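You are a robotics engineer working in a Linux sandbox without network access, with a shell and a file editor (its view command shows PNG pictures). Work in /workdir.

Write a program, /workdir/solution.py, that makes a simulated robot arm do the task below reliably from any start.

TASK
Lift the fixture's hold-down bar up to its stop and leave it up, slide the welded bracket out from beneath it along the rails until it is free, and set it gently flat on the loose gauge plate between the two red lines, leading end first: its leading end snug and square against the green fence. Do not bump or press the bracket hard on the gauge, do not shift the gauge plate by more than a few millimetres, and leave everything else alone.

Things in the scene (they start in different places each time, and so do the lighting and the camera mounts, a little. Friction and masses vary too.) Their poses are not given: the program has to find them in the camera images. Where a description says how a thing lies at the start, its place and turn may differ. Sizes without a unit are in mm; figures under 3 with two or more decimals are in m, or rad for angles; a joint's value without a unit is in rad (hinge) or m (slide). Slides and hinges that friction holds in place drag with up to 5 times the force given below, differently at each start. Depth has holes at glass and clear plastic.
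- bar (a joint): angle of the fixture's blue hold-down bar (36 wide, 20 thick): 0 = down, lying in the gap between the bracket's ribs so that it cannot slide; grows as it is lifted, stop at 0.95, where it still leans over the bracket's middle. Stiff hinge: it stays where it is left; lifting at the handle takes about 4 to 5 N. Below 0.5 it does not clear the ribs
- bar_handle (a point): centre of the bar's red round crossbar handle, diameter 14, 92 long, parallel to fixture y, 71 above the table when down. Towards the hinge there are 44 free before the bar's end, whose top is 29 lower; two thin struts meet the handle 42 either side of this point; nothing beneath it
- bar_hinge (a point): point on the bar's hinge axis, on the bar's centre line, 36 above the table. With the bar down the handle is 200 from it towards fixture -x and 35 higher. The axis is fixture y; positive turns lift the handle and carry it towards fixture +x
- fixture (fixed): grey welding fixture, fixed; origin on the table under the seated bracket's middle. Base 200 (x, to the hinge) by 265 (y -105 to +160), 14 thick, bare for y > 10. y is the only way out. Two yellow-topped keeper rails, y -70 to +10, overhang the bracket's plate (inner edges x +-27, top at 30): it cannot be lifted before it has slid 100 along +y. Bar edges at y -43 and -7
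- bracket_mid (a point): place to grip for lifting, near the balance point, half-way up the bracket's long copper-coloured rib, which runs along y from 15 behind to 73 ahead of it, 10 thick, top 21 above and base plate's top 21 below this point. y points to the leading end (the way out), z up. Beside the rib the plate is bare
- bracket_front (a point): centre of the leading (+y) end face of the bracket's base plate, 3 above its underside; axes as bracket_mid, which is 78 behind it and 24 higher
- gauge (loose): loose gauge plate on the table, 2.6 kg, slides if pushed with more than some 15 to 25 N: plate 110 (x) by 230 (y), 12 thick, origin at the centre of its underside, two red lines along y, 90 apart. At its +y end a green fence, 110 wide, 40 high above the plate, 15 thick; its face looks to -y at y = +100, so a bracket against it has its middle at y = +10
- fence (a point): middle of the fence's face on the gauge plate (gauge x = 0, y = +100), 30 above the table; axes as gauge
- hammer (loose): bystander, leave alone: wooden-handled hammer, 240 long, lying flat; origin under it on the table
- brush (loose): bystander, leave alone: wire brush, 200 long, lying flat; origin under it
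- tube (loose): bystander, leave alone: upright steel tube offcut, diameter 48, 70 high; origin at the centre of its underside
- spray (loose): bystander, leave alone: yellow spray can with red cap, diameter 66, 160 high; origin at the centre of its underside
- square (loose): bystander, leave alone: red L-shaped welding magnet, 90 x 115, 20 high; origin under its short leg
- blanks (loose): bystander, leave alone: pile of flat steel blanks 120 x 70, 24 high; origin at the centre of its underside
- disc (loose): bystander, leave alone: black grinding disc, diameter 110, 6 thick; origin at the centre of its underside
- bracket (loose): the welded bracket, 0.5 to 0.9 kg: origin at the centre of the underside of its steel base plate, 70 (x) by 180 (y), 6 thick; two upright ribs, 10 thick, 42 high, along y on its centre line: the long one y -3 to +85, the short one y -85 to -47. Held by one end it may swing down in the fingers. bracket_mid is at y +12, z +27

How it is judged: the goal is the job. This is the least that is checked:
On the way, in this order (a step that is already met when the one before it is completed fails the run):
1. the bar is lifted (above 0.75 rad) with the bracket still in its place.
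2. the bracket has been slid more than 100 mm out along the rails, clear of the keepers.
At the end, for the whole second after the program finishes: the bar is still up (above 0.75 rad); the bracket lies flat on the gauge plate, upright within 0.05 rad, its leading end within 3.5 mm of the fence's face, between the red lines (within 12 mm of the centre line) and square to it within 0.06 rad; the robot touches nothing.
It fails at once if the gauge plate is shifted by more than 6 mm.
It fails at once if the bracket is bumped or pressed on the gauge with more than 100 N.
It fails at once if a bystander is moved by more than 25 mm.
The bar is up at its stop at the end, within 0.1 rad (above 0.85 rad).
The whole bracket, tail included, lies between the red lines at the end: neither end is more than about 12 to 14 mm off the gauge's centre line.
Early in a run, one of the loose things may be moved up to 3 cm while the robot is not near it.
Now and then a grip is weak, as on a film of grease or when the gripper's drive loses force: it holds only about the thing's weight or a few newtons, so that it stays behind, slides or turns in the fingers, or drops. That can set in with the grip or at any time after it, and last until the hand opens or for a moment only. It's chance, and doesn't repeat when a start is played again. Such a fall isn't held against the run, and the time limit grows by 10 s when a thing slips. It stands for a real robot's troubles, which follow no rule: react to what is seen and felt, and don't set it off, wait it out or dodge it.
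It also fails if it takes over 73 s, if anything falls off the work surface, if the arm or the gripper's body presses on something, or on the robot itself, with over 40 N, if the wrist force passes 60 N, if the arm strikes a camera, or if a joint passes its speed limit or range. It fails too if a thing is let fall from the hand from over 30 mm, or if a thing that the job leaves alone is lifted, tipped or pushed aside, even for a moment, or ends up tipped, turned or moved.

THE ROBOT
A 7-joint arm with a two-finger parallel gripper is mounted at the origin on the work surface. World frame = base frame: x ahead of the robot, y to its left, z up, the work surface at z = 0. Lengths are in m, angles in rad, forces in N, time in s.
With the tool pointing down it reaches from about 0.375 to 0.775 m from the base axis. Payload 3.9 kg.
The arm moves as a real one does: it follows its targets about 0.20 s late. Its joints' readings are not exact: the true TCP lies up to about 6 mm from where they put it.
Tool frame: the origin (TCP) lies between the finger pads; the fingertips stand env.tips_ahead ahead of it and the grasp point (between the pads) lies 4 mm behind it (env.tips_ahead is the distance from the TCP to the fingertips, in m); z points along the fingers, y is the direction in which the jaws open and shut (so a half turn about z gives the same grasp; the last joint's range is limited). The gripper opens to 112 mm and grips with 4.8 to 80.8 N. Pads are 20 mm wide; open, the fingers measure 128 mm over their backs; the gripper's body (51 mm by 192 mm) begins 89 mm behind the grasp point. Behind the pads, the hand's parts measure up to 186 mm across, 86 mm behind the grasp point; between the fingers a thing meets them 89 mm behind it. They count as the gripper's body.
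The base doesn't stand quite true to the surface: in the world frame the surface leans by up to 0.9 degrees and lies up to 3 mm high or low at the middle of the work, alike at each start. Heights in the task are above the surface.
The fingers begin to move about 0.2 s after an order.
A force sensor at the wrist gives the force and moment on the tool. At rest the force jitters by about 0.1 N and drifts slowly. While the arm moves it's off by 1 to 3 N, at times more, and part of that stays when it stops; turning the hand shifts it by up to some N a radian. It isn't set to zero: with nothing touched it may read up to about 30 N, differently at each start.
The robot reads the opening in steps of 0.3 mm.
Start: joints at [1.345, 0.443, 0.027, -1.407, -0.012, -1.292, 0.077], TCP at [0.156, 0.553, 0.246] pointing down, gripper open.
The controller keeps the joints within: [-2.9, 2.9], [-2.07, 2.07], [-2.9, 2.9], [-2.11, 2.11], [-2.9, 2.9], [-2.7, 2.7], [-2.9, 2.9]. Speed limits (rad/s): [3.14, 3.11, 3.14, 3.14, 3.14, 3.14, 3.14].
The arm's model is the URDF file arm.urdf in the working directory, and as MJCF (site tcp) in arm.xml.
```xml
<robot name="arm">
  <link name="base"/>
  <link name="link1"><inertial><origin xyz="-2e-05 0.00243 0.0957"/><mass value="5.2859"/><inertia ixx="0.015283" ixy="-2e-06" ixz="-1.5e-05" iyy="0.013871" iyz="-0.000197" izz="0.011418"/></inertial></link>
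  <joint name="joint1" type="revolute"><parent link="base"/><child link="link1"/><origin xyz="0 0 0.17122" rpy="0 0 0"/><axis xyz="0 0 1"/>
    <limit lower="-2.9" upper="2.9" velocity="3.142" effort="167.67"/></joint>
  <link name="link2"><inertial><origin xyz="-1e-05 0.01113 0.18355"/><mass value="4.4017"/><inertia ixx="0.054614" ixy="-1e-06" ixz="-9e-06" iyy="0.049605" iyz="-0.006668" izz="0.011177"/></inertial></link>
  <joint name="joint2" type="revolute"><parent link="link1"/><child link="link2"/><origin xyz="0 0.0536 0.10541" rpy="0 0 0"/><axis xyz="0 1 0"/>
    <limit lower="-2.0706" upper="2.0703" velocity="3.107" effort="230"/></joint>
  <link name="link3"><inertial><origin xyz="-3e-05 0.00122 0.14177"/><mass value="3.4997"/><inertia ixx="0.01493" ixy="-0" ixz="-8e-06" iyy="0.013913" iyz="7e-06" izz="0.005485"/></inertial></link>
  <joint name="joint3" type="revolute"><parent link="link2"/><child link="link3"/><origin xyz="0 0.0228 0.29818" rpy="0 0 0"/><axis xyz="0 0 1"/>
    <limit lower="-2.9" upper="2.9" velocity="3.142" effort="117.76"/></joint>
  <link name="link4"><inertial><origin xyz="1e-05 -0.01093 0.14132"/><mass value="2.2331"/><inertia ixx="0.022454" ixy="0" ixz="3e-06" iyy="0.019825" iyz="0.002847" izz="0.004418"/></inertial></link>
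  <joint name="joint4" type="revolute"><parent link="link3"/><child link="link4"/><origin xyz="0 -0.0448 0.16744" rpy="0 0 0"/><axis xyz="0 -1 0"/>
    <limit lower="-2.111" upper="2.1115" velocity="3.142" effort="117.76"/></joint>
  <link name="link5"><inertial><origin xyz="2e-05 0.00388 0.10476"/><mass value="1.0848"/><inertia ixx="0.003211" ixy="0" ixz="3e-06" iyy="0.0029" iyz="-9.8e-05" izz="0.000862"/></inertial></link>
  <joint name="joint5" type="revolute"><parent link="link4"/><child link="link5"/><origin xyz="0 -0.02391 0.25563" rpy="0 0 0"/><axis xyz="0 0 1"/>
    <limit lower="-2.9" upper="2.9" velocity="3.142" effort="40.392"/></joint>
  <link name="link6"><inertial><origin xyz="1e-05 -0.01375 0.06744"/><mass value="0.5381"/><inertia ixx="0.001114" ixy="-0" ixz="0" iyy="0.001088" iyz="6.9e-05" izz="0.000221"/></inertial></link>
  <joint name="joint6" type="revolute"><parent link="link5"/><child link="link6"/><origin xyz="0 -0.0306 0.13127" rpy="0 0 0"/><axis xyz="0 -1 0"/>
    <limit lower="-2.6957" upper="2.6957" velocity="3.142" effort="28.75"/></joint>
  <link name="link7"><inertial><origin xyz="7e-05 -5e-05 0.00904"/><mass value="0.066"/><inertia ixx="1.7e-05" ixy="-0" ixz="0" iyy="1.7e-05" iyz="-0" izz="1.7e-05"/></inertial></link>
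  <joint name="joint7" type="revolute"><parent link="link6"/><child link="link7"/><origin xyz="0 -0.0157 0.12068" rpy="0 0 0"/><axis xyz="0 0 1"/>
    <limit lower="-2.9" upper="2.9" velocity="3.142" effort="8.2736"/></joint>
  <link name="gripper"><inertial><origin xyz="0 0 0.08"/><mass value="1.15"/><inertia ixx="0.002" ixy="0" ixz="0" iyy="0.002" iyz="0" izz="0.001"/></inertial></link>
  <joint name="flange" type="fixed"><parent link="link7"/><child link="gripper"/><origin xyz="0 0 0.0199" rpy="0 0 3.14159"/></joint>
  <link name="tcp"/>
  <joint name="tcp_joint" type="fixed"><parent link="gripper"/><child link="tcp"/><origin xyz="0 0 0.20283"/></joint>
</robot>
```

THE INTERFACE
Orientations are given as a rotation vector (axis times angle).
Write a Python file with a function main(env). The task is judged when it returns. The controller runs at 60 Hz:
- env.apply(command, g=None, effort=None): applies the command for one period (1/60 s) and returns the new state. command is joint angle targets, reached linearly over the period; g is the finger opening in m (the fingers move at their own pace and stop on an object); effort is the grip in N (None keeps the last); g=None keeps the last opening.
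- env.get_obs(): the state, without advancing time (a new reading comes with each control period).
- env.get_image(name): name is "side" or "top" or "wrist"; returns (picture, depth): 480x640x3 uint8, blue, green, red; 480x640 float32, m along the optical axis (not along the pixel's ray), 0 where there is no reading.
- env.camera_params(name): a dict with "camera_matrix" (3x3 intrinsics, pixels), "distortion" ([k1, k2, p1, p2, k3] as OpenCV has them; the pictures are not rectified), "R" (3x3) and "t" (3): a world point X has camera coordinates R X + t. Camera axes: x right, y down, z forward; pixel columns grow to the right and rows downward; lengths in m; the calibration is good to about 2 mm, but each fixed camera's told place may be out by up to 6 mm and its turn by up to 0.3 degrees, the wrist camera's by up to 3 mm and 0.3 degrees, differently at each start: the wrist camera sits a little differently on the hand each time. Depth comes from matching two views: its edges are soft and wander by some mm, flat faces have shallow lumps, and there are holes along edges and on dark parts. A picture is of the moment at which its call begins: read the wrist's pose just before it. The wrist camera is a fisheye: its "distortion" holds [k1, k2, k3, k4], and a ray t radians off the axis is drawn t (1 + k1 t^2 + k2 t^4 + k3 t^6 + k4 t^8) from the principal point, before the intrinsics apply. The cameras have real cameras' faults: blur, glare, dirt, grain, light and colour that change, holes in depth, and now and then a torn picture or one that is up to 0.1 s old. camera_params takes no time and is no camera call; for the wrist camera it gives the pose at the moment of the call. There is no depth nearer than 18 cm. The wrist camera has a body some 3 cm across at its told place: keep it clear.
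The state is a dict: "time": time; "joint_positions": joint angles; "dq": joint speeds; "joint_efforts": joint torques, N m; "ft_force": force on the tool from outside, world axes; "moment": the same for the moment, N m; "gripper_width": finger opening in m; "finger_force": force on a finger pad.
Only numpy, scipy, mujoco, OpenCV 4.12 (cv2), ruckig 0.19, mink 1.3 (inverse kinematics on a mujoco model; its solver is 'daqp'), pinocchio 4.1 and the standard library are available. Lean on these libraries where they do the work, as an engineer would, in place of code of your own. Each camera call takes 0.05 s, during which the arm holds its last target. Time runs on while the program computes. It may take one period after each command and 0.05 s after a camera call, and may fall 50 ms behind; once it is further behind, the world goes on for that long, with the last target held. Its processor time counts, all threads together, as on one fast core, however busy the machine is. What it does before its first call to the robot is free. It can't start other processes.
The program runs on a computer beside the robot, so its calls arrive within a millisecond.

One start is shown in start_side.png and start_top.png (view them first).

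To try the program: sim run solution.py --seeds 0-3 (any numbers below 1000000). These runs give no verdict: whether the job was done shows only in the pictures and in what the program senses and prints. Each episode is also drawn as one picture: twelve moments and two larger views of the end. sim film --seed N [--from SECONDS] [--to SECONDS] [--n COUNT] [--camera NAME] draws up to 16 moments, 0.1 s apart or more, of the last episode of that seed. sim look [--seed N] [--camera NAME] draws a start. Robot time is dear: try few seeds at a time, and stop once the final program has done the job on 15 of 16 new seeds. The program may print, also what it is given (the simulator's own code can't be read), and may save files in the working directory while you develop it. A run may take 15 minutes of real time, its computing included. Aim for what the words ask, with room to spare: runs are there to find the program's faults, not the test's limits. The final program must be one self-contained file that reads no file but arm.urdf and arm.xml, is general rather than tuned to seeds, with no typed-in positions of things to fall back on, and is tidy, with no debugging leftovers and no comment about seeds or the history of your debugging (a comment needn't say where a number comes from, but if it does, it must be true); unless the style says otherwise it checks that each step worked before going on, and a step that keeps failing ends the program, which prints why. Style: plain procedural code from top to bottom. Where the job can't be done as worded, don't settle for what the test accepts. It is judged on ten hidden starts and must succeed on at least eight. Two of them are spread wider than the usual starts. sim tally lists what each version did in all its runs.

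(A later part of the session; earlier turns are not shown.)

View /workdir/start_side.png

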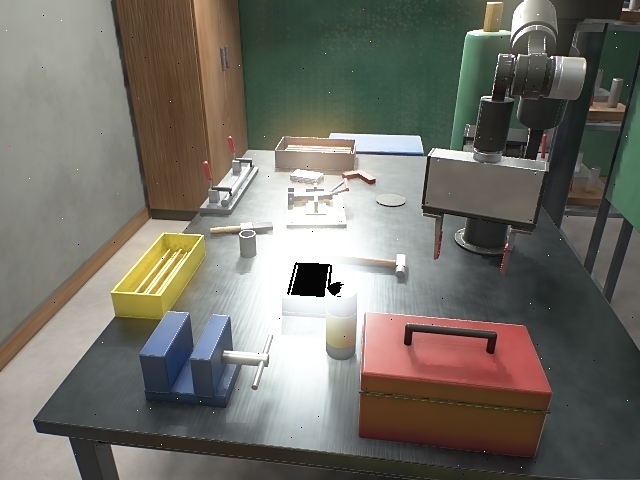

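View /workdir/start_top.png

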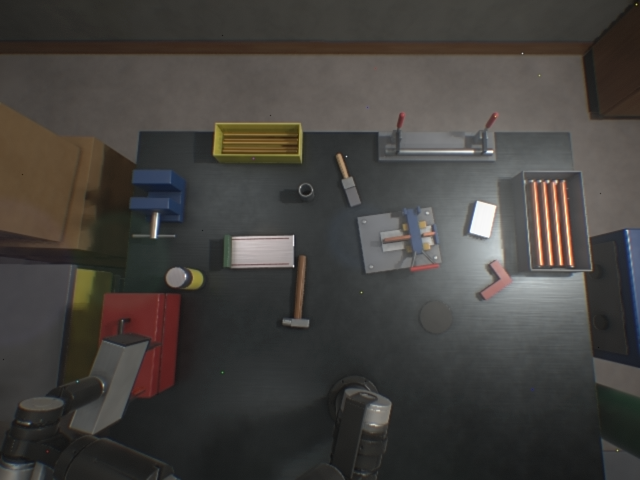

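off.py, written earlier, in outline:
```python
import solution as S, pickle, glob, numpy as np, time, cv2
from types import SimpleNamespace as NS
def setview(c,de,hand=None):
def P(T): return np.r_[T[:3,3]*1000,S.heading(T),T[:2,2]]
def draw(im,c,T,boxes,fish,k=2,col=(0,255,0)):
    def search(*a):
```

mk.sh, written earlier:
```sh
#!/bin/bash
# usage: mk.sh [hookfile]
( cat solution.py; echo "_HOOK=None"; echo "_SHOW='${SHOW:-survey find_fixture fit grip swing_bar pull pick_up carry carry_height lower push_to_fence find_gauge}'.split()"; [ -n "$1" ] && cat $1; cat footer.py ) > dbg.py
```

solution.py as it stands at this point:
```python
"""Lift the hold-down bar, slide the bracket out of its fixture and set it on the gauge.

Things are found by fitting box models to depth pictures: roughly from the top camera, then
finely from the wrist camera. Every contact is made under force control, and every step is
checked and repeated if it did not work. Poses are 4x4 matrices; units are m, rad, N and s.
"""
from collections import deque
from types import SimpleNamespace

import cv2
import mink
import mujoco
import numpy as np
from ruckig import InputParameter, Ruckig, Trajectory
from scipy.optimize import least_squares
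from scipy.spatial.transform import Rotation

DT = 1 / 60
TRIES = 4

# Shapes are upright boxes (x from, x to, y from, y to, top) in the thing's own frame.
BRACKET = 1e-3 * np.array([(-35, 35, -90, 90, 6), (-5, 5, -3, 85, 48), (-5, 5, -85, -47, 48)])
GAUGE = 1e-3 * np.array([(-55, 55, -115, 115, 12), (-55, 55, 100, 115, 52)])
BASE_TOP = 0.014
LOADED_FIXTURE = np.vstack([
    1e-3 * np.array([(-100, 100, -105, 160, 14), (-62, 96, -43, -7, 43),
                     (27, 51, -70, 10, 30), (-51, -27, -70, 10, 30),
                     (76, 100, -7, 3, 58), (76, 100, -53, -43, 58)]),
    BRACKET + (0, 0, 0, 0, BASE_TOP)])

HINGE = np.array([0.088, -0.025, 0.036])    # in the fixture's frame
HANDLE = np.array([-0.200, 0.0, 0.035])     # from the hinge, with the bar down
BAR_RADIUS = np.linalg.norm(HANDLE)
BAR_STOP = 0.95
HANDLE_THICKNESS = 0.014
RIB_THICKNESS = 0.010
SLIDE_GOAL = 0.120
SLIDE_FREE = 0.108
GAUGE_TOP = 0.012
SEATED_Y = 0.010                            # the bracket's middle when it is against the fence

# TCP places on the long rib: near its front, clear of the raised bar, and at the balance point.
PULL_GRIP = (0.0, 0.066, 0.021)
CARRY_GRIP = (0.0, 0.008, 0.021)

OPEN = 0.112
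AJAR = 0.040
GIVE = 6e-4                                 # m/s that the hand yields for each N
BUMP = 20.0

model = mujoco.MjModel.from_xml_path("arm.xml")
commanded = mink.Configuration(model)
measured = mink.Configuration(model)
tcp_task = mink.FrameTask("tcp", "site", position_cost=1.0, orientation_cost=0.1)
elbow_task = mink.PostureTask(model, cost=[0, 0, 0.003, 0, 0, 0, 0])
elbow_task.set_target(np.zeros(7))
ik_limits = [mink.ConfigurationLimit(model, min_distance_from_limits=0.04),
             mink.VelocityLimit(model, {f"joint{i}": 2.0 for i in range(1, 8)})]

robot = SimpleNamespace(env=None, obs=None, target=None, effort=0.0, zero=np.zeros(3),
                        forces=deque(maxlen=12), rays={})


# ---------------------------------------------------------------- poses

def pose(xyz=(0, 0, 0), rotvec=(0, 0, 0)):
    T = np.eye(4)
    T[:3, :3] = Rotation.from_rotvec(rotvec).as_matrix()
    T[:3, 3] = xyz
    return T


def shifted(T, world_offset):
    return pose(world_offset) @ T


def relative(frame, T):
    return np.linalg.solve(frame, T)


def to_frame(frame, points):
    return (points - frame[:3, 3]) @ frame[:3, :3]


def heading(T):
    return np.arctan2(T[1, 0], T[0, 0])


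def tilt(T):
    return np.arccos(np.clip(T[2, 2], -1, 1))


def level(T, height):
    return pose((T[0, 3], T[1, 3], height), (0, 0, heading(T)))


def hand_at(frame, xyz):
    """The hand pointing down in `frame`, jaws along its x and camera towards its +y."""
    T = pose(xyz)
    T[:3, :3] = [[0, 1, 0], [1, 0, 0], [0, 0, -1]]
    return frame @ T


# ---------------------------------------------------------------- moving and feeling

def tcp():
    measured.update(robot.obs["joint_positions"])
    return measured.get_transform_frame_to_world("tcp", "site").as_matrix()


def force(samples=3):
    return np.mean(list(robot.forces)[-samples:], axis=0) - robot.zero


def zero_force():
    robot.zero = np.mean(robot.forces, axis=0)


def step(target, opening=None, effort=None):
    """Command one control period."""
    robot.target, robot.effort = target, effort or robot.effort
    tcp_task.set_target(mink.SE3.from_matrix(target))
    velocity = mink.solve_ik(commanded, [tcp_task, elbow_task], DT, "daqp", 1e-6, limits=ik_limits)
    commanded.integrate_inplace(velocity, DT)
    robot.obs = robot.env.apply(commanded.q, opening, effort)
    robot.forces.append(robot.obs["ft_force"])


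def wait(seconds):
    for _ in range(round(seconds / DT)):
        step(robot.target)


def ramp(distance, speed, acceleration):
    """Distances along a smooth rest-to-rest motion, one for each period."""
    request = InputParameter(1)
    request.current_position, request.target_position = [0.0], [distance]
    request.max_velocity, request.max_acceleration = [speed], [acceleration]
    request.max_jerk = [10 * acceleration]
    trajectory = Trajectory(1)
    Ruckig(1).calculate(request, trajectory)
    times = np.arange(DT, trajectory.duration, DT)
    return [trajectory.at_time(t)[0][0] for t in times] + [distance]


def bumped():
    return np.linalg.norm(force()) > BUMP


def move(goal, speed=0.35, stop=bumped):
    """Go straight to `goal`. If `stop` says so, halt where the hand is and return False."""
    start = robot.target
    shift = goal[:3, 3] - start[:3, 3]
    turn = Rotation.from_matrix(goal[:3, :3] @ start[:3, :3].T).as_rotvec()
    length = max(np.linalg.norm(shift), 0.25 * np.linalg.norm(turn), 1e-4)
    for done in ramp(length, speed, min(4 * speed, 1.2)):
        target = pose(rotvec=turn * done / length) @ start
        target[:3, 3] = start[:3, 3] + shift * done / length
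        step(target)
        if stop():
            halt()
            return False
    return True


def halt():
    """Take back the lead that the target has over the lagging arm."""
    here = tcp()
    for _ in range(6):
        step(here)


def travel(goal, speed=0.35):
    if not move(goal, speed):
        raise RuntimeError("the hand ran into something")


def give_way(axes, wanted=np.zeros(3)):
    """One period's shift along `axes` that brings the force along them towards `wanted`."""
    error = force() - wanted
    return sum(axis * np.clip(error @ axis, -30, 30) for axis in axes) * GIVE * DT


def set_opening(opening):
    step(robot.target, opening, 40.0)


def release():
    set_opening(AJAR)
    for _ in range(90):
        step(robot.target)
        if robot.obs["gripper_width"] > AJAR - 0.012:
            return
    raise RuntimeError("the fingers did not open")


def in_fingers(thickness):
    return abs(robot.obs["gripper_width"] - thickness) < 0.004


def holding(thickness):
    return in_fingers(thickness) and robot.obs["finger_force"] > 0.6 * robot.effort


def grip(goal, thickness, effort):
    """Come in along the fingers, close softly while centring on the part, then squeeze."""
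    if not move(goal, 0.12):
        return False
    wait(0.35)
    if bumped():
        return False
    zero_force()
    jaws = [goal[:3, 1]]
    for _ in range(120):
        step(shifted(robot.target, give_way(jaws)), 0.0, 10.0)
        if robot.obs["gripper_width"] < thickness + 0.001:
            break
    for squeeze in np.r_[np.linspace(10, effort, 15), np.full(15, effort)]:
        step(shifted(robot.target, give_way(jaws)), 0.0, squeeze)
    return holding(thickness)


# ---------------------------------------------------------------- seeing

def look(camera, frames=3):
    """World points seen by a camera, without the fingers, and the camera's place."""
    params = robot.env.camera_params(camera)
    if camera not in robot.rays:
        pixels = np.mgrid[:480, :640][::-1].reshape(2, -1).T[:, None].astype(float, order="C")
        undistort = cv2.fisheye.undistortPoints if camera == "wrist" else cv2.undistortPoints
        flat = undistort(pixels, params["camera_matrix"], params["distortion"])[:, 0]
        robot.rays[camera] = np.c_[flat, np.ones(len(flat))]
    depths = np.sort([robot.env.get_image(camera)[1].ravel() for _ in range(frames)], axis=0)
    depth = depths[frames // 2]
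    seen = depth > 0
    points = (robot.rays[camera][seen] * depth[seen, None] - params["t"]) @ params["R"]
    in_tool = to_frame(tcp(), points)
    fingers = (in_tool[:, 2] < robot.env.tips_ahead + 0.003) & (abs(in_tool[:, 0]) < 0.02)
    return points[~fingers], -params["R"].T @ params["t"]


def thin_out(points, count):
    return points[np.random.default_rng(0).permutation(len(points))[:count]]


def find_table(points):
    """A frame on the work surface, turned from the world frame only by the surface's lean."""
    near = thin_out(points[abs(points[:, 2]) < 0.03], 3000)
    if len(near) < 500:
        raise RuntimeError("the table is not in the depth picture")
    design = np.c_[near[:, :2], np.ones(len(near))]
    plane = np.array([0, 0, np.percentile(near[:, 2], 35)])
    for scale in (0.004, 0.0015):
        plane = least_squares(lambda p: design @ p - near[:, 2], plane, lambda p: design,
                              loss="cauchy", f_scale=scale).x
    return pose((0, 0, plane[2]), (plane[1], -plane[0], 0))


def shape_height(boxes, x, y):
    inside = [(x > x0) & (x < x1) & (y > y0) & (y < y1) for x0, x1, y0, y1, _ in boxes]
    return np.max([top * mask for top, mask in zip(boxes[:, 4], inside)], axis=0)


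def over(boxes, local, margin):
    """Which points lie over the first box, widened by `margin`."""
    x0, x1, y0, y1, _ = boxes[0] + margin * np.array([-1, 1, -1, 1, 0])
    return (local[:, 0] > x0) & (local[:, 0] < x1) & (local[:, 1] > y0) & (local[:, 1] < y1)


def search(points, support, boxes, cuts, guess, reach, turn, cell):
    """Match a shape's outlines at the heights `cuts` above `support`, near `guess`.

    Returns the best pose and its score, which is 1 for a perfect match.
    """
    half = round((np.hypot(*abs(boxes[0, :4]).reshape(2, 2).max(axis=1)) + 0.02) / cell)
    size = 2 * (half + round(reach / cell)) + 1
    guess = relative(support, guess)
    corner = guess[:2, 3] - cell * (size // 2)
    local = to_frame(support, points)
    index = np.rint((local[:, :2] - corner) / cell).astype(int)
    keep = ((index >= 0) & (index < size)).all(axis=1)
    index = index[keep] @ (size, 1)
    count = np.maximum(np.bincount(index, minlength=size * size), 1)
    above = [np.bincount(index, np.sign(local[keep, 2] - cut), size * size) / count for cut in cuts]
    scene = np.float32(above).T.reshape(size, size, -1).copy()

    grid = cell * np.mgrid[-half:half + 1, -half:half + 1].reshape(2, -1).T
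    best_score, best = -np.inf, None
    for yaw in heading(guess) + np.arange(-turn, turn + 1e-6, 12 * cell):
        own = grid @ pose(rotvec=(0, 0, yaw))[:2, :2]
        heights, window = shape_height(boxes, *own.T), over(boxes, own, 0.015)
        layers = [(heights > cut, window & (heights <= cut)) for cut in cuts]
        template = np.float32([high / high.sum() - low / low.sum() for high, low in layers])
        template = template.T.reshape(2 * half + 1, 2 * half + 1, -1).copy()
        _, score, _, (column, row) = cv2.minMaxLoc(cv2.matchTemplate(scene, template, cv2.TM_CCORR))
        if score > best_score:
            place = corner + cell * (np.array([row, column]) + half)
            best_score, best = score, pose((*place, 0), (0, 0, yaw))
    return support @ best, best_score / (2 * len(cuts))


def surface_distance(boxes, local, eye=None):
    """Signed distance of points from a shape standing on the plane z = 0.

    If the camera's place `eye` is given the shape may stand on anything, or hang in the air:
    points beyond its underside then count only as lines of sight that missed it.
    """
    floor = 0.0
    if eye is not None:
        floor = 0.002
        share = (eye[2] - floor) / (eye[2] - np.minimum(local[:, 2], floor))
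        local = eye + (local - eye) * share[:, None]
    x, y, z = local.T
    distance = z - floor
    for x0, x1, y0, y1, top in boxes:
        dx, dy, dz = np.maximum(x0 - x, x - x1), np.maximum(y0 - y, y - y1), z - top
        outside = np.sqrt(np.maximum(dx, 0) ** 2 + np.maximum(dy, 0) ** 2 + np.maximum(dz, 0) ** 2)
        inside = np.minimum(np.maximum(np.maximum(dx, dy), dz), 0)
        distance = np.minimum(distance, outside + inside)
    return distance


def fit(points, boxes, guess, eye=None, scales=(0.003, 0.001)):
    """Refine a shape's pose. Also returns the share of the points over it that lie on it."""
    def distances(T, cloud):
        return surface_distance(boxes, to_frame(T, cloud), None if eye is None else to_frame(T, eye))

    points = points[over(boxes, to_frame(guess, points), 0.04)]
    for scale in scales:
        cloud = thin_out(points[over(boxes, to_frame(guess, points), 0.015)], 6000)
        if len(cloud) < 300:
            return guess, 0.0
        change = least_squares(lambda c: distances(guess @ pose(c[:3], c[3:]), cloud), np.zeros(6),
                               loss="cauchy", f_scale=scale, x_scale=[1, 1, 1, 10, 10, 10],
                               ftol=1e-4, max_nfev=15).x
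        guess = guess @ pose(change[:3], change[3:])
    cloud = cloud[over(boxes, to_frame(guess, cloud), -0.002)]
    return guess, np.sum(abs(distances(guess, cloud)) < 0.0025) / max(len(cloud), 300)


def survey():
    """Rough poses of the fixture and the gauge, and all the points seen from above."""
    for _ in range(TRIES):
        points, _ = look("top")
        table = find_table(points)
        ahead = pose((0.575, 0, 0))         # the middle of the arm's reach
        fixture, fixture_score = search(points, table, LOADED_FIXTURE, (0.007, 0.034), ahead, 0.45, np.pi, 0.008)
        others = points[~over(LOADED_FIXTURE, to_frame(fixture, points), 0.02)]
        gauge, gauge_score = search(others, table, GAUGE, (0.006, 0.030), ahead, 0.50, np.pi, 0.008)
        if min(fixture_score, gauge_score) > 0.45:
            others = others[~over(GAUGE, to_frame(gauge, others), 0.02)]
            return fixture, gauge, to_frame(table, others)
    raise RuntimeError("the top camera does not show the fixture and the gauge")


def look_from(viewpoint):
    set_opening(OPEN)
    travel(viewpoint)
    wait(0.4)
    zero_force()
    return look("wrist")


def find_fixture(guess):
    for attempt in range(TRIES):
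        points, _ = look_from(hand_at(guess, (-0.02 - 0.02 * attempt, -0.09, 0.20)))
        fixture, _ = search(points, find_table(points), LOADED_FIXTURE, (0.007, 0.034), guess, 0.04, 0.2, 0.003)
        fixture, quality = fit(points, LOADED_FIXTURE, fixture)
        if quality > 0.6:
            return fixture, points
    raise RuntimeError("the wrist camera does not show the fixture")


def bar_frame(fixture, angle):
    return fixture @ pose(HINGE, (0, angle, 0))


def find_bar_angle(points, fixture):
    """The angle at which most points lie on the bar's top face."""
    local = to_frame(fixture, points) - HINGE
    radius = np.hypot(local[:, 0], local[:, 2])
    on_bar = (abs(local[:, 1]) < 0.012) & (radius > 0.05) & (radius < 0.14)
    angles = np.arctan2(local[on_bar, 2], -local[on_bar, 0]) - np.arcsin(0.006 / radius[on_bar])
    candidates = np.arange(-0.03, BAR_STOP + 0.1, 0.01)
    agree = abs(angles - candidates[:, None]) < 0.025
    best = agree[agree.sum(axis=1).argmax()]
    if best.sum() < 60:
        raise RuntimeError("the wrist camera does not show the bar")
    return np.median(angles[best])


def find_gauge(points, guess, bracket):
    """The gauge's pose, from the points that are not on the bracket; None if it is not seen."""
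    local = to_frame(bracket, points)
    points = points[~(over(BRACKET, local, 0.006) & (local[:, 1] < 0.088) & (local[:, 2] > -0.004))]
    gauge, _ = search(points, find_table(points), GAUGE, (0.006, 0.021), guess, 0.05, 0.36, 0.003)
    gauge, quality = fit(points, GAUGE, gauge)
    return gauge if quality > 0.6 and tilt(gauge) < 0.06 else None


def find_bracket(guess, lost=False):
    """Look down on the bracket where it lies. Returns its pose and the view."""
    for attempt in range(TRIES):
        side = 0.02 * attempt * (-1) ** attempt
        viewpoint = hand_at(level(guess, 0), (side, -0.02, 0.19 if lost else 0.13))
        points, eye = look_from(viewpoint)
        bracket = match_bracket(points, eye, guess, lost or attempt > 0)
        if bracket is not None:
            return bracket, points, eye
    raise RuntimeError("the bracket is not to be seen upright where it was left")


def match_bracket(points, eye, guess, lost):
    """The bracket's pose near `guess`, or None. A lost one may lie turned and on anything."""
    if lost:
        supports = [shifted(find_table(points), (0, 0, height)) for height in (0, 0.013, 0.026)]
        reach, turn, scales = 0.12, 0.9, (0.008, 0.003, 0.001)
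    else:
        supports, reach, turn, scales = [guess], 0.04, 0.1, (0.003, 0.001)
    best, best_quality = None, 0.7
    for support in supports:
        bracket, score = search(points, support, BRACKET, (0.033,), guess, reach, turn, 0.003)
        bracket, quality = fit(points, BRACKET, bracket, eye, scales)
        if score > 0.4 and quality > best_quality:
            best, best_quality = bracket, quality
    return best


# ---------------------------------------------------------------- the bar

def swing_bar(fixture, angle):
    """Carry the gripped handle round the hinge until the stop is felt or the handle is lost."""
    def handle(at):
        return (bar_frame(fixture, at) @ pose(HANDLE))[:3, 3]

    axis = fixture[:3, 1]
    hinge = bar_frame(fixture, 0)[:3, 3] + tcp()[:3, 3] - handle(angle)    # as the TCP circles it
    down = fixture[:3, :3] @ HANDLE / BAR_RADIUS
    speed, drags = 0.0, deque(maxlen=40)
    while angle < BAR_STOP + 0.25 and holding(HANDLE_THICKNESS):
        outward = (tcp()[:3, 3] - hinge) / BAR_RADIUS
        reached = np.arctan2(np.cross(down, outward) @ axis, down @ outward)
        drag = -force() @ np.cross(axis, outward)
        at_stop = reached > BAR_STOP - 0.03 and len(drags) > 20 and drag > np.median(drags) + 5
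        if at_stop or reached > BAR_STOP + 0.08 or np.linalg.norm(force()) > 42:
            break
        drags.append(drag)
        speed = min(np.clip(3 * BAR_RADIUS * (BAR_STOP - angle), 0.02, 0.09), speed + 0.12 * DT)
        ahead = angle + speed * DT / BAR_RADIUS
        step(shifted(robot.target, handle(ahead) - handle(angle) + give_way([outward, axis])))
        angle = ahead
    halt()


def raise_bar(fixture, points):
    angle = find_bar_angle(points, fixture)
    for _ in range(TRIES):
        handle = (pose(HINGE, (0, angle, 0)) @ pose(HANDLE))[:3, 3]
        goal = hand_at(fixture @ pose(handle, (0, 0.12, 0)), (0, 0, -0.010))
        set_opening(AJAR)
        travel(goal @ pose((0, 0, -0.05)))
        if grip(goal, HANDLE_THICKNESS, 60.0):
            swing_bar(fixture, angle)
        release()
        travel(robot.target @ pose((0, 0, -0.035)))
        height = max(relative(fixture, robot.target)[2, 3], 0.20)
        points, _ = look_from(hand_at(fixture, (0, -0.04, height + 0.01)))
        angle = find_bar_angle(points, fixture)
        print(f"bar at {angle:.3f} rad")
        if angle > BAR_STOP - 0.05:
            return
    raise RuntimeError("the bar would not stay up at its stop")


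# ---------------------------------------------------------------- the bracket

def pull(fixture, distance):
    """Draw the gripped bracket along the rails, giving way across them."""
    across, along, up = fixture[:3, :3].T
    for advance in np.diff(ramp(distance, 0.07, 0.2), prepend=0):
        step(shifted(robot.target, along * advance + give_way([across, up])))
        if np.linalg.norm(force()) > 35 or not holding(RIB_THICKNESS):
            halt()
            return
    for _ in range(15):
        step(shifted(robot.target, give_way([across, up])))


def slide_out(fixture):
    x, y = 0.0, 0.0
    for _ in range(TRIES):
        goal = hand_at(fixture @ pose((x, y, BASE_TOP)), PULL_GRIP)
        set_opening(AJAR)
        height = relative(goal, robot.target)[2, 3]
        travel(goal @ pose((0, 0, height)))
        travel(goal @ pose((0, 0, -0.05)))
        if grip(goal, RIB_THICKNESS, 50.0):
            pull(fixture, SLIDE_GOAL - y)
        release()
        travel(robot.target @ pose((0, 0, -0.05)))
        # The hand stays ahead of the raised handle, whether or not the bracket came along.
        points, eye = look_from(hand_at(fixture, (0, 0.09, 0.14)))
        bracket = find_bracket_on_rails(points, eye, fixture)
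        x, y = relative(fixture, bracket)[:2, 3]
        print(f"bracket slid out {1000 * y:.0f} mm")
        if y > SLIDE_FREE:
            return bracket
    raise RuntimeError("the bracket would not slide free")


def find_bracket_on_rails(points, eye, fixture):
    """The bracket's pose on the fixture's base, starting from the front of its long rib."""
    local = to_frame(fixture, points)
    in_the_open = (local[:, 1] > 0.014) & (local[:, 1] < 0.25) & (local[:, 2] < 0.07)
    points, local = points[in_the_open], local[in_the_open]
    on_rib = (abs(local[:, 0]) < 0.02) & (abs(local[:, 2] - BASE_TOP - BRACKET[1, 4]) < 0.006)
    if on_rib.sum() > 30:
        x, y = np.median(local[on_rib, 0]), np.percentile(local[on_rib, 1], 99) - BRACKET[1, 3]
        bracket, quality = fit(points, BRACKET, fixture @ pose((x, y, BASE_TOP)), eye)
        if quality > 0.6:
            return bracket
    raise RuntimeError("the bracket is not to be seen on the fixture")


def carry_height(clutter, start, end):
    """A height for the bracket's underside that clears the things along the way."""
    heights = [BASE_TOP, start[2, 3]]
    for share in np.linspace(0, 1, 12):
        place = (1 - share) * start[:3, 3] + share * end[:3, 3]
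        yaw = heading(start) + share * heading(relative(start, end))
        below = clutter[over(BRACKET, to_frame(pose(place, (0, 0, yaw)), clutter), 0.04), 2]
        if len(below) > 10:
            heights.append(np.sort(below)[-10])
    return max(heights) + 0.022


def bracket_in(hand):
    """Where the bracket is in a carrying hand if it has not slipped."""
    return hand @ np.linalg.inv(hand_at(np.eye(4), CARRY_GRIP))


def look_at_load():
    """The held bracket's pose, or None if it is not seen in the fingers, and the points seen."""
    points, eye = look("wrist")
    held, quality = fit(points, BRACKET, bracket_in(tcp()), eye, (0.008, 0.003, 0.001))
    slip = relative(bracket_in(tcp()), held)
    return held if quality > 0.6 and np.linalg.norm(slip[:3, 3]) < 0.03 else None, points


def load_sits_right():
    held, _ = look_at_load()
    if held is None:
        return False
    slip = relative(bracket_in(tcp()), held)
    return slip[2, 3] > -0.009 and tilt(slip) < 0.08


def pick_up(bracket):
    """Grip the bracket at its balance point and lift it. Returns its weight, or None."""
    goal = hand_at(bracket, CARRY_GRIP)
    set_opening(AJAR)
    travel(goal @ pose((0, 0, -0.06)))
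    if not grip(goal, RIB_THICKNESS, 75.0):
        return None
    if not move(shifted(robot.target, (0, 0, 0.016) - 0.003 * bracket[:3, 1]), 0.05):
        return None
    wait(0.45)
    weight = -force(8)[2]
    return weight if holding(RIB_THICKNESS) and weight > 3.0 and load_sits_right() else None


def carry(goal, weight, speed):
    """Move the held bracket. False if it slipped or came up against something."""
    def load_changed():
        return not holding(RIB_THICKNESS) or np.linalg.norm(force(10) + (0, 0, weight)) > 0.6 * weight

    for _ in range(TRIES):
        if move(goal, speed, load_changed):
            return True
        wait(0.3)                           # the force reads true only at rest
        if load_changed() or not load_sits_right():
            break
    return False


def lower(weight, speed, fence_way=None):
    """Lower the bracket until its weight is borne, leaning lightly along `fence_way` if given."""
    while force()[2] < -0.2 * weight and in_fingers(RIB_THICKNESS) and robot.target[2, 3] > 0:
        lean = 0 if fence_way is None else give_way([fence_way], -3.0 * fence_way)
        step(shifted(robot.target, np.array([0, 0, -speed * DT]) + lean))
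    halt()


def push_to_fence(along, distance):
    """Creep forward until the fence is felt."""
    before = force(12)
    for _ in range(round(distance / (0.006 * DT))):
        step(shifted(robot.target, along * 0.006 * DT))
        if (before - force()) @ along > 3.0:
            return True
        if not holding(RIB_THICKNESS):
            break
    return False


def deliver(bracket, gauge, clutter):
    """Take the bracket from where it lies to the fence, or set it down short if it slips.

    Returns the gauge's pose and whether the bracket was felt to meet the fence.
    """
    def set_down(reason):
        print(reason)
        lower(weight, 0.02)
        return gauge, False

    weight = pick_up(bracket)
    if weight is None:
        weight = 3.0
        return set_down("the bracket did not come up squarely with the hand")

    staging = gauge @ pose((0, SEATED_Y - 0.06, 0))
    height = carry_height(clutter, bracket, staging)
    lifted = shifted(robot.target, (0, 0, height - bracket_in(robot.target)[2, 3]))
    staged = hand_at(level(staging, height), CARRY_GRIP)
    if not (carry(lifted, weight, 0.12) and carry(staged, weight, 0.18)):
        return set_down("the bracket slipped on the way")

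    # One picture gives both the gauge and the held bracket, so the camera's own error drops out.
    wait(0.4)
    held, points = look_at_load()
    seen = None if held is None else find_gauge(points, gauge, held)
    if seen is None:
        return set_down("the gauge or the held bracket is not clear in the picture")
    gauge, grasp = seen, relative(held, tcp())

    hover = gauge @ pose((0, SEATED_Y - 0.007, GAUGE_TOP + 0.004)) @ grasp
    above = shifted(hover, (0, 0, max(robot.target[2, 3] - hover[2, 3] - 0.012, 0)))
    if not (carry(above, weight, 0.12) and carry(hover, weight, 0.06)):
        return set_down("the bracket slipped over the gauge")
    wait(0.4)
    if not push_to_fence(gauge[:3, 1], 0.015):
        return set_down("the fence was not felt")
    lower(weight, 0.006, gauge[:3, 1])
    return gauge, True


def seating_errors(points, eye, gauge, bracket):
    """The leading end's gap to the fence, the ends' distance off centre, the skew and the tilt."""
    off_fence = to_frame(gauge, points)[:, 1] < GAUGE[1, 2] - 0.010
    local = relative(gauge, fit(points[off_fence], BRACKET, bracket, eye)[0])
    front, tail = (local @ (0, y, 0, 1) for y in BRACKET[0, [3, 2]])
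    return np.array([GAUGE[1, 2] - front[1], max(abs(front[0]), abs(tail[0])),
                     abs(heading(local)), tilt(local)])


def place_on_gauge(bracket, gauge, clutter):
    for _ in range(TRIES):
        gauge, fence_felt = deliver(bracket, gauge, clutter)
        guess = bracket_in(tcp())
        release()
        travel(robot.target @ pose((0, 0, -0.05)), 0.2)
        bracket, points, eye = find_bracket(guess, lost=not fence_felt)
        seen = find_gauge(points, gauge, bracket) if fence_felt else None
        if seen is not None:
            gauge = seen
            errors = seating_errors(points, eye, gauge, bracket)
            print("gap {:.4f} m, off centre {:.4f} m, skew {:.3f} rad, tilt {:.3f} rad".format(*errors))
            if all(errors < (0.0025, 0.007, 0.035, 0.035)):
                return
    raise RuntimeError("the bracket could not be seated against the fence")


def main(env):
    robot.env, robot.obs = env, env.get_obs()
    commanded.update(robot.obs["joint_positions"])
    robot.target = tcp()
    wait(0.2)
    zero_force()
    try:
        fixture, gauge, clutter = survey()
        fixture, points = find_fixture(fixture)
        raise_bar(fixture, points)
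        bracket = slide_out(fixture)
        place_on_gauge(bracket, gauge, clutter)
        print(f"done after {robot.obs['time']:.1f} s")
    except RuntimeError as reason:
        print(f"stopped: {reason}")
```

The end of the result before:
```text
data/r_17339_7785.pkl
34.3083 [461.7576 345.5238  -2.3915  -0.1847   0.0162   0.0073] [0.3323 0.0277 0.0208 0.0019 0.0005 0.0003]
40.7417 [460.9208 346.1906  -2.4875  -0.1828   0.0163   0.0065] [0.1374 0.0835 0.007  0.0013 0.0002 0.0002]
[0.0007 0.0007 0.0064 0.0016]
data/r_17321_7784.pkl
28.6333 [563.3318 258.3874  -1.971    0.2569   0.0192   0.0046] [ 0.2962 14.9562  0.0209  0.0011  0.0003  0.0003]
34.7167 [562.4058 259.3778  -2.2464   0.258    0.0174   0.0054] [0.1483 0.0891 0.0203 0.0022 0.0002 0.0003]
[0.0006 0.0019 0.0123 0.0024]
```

```bash
cd /workdir; cat > t.py <<'E'
from off import *
rng=np.random.default_rng(1)
D=pickle.load(open('data/r_17321_7784.pkl','rb'))
e=[e for e in D['EV'] if e[0]=='find_gauge'][0]
v=[v for v in D['V'] if abs(v['t']-e[1])<.01][0]; de=np.sort(v['de'],axis=0)[1]
setview(v['c'],de,(v['hand'][:3,3],v['hand'][:3,:3])); p,eye=S.look('wrist')
g,b=e[3]; G=S.find_gauge(p,g,b)
os=S.search
def s(*a):
    r=os(*a); print('  s',P(S.relative(G,r[0])),r[1]); return r
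S.search=s
for _ in range(14):
    g=G@S.pose((*rng.uniform(-.045,.045,2),0),(0,0,rng.uniform(-.3,.3)));r=S.find_gauge(p,g,b); print((g-G)[:2,3],P(S.relative(G,r)))
E
OMP_NUM_THREADS=1 python3 t.py
```

```text
  s [-0.6082 22.3702 -0.049   0.0025 -0.0008  0.0007] 0.35488104820251465
[-0.0093  0.0395] [0.4546 0.039  0.0101 0.0015 0.0001 0.0001]
  s [ 0.8145 21.3753 -0.0473 -0.01   -0.0008  0.0007] 0.3525699973106384
[ 0.0433 -0.0061] [ 0.0002  0.0202  0.011   0.0022 -0.0001  0.0002]
  s [ 0.0108 21.2861 -0.0478 -0.0062 -0.0008  0.0007] 0.3554215431213379
[ 0.0306 -0.0004] [-0.0587 -0.0118  0.0202 -0.0004 -0.0002  0.0004]
  s [ 0.3888 20.8487 -0.0472 -0.0131 -0.0008  0.0007] 0.3531525433063507
[-0.0469  0.0113] [  0.4667 -14.9814   0.0066   0.0005  -0.0002   0.0002]
  s [-0.8164 22.1471 -0.049  -0.0101 -0.0008  0.0007] 0.35404109954833984
[-0.0214  0.0212] [ 0.0379 -0.017   0.0016 -0.0011 -0.0003 -0.    ]
  s [ 0.0692 18.6767 -0.0461  0.0139 -0.0008  0.0007] 0.34407752752304077
[ 0.0043 -0.0329] [-0.0937 -0.0107  0.0158 -0.0006 -0.0001  0.0001]
  s [ 0.0153 21.2213 -0.0478  0.0062 -0.0008  0.0007] 0.35502898693084717
[-0.0204 -0.0275] [  0.1053 -14.9556   0.0373  -0.0003  -0.0001   0.0004]
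  s [-1.2964 21.7318 -0.0491  0.0004 -0.0008  0.0007] 0.3565066456794739
[-0.0188 -0.0063] [-0.0184 -0.0152  0.0076 -0.0003 -0.      0.0002]
  s [-1.3592 22.1985 -0.0495 -0.0113 -0.0008  0.0007] 0.35249611735343933
[0.035  0.0301] [  0.076  -14.9769   0.0077  -0.001    0.0001   0.0002]
  s [-1.3178 17.2602 -0.0462 -0.006  -0.0008  0.0007] 0.33818337321281433
[-0.0117 -0.0346] [ 0.3878 -0.007   0.0155 -0.0015 -0.0001  0.0003]
  s [-0.1026 18.5655 -0.0461  0.0021 -0.0008  0.0007] 0.3447820246219635
[ 0.0102 -0.0331] [ 0.3247  0.0081 -0.0003 -0.0005 -0.0002  0.    ]
  s [-0.45   19.9324 -0.0473 -0.0016 -0.0008  0.0007] 0.35157251358032227
[0.0215 0.0162] [-0.0216 -0.0003  0.0099 -0.0012 -0.0001  0.0002]
  s [ 1.0047 22.4409 -0.0478 -0.0244 -0.0008  0.0007] 0.3494843542575836
[-0.0407 -0.008 ] [ 0.2399 -0.0007  0.0062 -0.0003  0.      0.    ]
  s [ 0.0037 20.9812 -0.0476 -0.0044 -0.0008  0.0007] 0.3529885411262512
[-0.0413  0.0023] [ 0.0776 -0.0192  0.0065  0.0004 -0.0002  0.0002]
```

```bash
cd /workdir; python3 - <<'E'
s=open('solution.py').read()
def R(a,b):
    global s
    assert a in s,a
    s=s.replace(a,b)
R("SEATED_Y - 0.06, 0","SEATED_Y - 0.05, 0")
R("level(staging, height), CARRY","level(staging, max(height, STAGING_HEIGHT)), CARRY")
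R("against the fence\n\n# TCP","against the fence\nSTAGING_HEIGHT = 0.064                      # keeps the fence's top within the wrist camera's range\n\n# TCP")
R("(0.006, 0.021), guess, 0.05,","(0.006, 0.030), guess, 0.06,")
open('solution.py','w').write(s)
E
export SHOW="find_fixture grip swing_bar pull pick_up load_sits_right carry lower push_to_fence find_gauge find_bracket"; ./mk.sh; sim run dbg.py --seeds 2-5
```

```text
seed 2: ran (36.97 s, 0.77 s of it while the program computed)
  peaks (forces smoothed over 0.04 s; joint_speed as a share of its limit): {'wrist_N': 26.16, 'joint_speed': 0.59}
  printed:
      [  0.2-  4.3] find_fixture pk3 -> [ 467.641 -287.399   -0.49    -0.159    0.006   -0.004] 
      [  5.4-  7.5] grip pk16 -> True
      [  7.5- 11.0] swing_bar pk17 -> None
    bar at 0.950 rad
      [ 14.5- 16.6] grip pk7 -> True
      [ 16.6- 19.0] pull pk28 -> None
    bracket slid out 120 mm
      [ 21.8- 24.0] grip pk7 -> True
      [ 25.1- 25.1] load_sits_right pk0 -> True
      [ 21.1- 25.1] pick_up pk9 -> 8.511
      [ 25.1- 25.7] carry pk9 -> True
      [ 25.7- 28.3] carry pk11 -> True
      [ 28.7- 28.7] find_gauge pk0 -> [516.987 264.526  -3.817  -0.166   0.013   0.003]
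      [ 28.7- 29.7] carry pk9 -> True
      [ 29.7- 30.7] carry pk10 -> True
      [ 31.1- 32.2] push_to_fence pk9 -> True
      [ 32.2- 33.4] lower pk9 -> None
      [ 34.4- 35.4] find_bracket pk3 -> [520.851 281.688   8.002  -0.156   0.013   0.004]  
      [ 35.4- 35.4] find_gauge pk0 -> [516.217 267.2    -3.904  -0.166   0.013   0.004]
    gap 0.0009 m, off centre 0.0025 m, skew 0.006 rad, tilt 0.001 rad
    done after 35.4 s
    data/r_17569_10827.pkl
seed 3: ran (35.93 s, 0.79 s of it while the program computed)
  peaks (forces smoothed over 0.04 s; joint_speed as a share of its limit): {'wrist_N': 18.01, 'joint_speed': 0.33}
  printed:
      [  0.2-  4.0] find_fixture pk4 -> [ 560.527 -127.885   -0.026    0.137    0.013   -0.001] 
      [  5.1-  7.2] grip pk5 -> True
      [  7.2- 10.7] swing_bar pk18 -> None
    bar at 0.946 rad
      [ 14.2- 16.3] grip pk10 -> True
      [ 16.3- 18.7] pull pk6 -> None
    bracket slid out 115 mm
      [ 21.5- 23.7] grip pk7 -> True
      [ 24.8- 24.8] load_sits_right pk0 -> True
      [ 20.8- 24.8] pick_up pk7 -> 5.746
      [ 24.8- 25.4] carry pk7 -> True
      [ 25.4- 27.1] carry pk8 -> True
      [ 27.5- 27.5] find_gauge pk0 -> [571.697 262.195  -2.222   0.137   0.018   0.005]
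      [ 27.5- 28.5] carry pk7 -> True
      [ 28.5- 29.5] carry pk7 -> True
      [ 29.9- 31.2] push_to_fence pk6 -> True
      [ 31.2- 32.3] lower pk8 -> None
      [ 33.3- 34.3] find_bracket pk3 -> [569.482 277.506   9.548   0.142   0.016   0.005]  
      [ 34.3- 34.3] find_gauge pk0 -> [570.448 262.139  -2.446   0.13    0.017   0.005]
    gap 0.0000 m, off centre 0.0017 m, skew 0.010 rad, tilt 0.002 rad
    done after 34.3 s
    data/r_17569_10831.pkl
seed 4: ran (35.32 s, 0.78 s of it while the program computed)
  peaks (forces smoothed over 0.04 s; joint_speed as a share of its limit): {'wrist_N': 16.49, 'joint_speed': 0.3}
  printed:
      [  0.2-  4.0] find_fixture pk4 -> [ 600.262 -113.582   -5.62    -0.009    0.012   -0.002] 
      [  5.0-  7.1] grip pk2 -> True
      [  7.1- 10.3] swing_bar pk18 -> None
    bar at 0.955 rad
      [ 13.7- 15.8] grip pk8 -> True
      [ 15.8- 18.3] pull pk13 -> None
    bracket slid out 117 mm
      [ 21.1- 23.2] grip pk11 -> True
      [ 24.4- 24.4] load_sits_right pk0 -> True
      [ 20.3- 24.4] pick_up pk11 -> 7.019
      [ 24.4- 25.0] carry pk8 -> True
      [ 25.0- 26.7] carry pk9 -> True
      [ 27.1- 27.1] find_gauge pk0 -> [526.427 273.886  -6.644   0.316   0.016   0.005]
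      [ 27.1- 28.1] carry pk8 -> True
      [ 28.1- 29.2] carry pk8 -> True
      [ 29.6- 30.7] push_to_fence pk8 -> True
      [ 30.7- 31.7] lower pk9 -> None
      [ 32.7- 33.7] find_bracket pk3 -> [521.686 288.17    5.051   0.324   0.013   0.004]  
      [ 33.7- 33.7] find_gauge pk0 -> [525.831 274.02   -7.      0.316   0.015   0.005]
    gap 0.0007 m, off centre 0.0011 m, skew 0.009 rad, tilt 0.002 rad
    done after 33.7 s
    data/r_17567_10832.pkl
seed 5: ran (36.76 s, 0.72 s of it while the program computed)
  peaks (forces smoothed over 0.04 s; joint_speed as a share of its limit): {'wrist_N': 14.43, 'joint_speed': 0.3}
  printed:
      [  0.2-  4.0] find_fixture pk4 -> [ 593.366 -135.264   -2.133   -0.09     0.011   -0.004] 
      [  5.1-  7.2] grip pk4 -> True
      [  7.2- 10.7] swing_bar pk16 -> None
    bar at 0.952 rad
      [ 14.2- 16.3] grip pk8 -> True
      [ 16.3- 18.7] pull pk7 -> None
    bracket slid out 118 mm
      [ 21.5- 23.7] grip pk6 -> True
      [ 24.9- 24.9] load_sits_right pk0 -> True
      [ 20.8- 24.9] pick_up pk7 -> 5.664
      [ 24.9- 25.6] carry pk6 -> True
      [ 25.6- 28.1] carry pk8 -> True
      [ 28.5- 28.5] find_gauge pk0 -> [469.83  372.832  -4.143  -0.047   0.014   0.006]
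      [ 28.5- 29.5] carry pk7 -> True
      [ 29.5- 30.5] carry pk6 -> True
      [ 30.9- 32.0] push_to_fence pk6 -> True
      [ 32.0- 33.2] lower pk8 -> None
      [ 34.2- 35.2] find_bracket pk2 -> [471.016 389.443   7.682  -0.034   0.014   0.006]  
      [ 35.2- 35.2] find_gauge pk0 -> [468.846 374.07   -4.217  -0.047   0.015   0.006]
    gap 0.0003 m, off centre 0.0027 m, skew 0.014 rad, tilt 0.001 rad
    done after 35.2 s
    data/r_17569_10834.pkl
seed 2 drawn, picture: /workdir/pics/film_13_2.png
seed 3 drawn, picture: /workdir/pics/film_13_3.png
seed 4 drawn, picture: /workdir/pics/film_13_4.png
seed 5 drawn, picture: /workdir/pics/film_13_5.png
4 run
```

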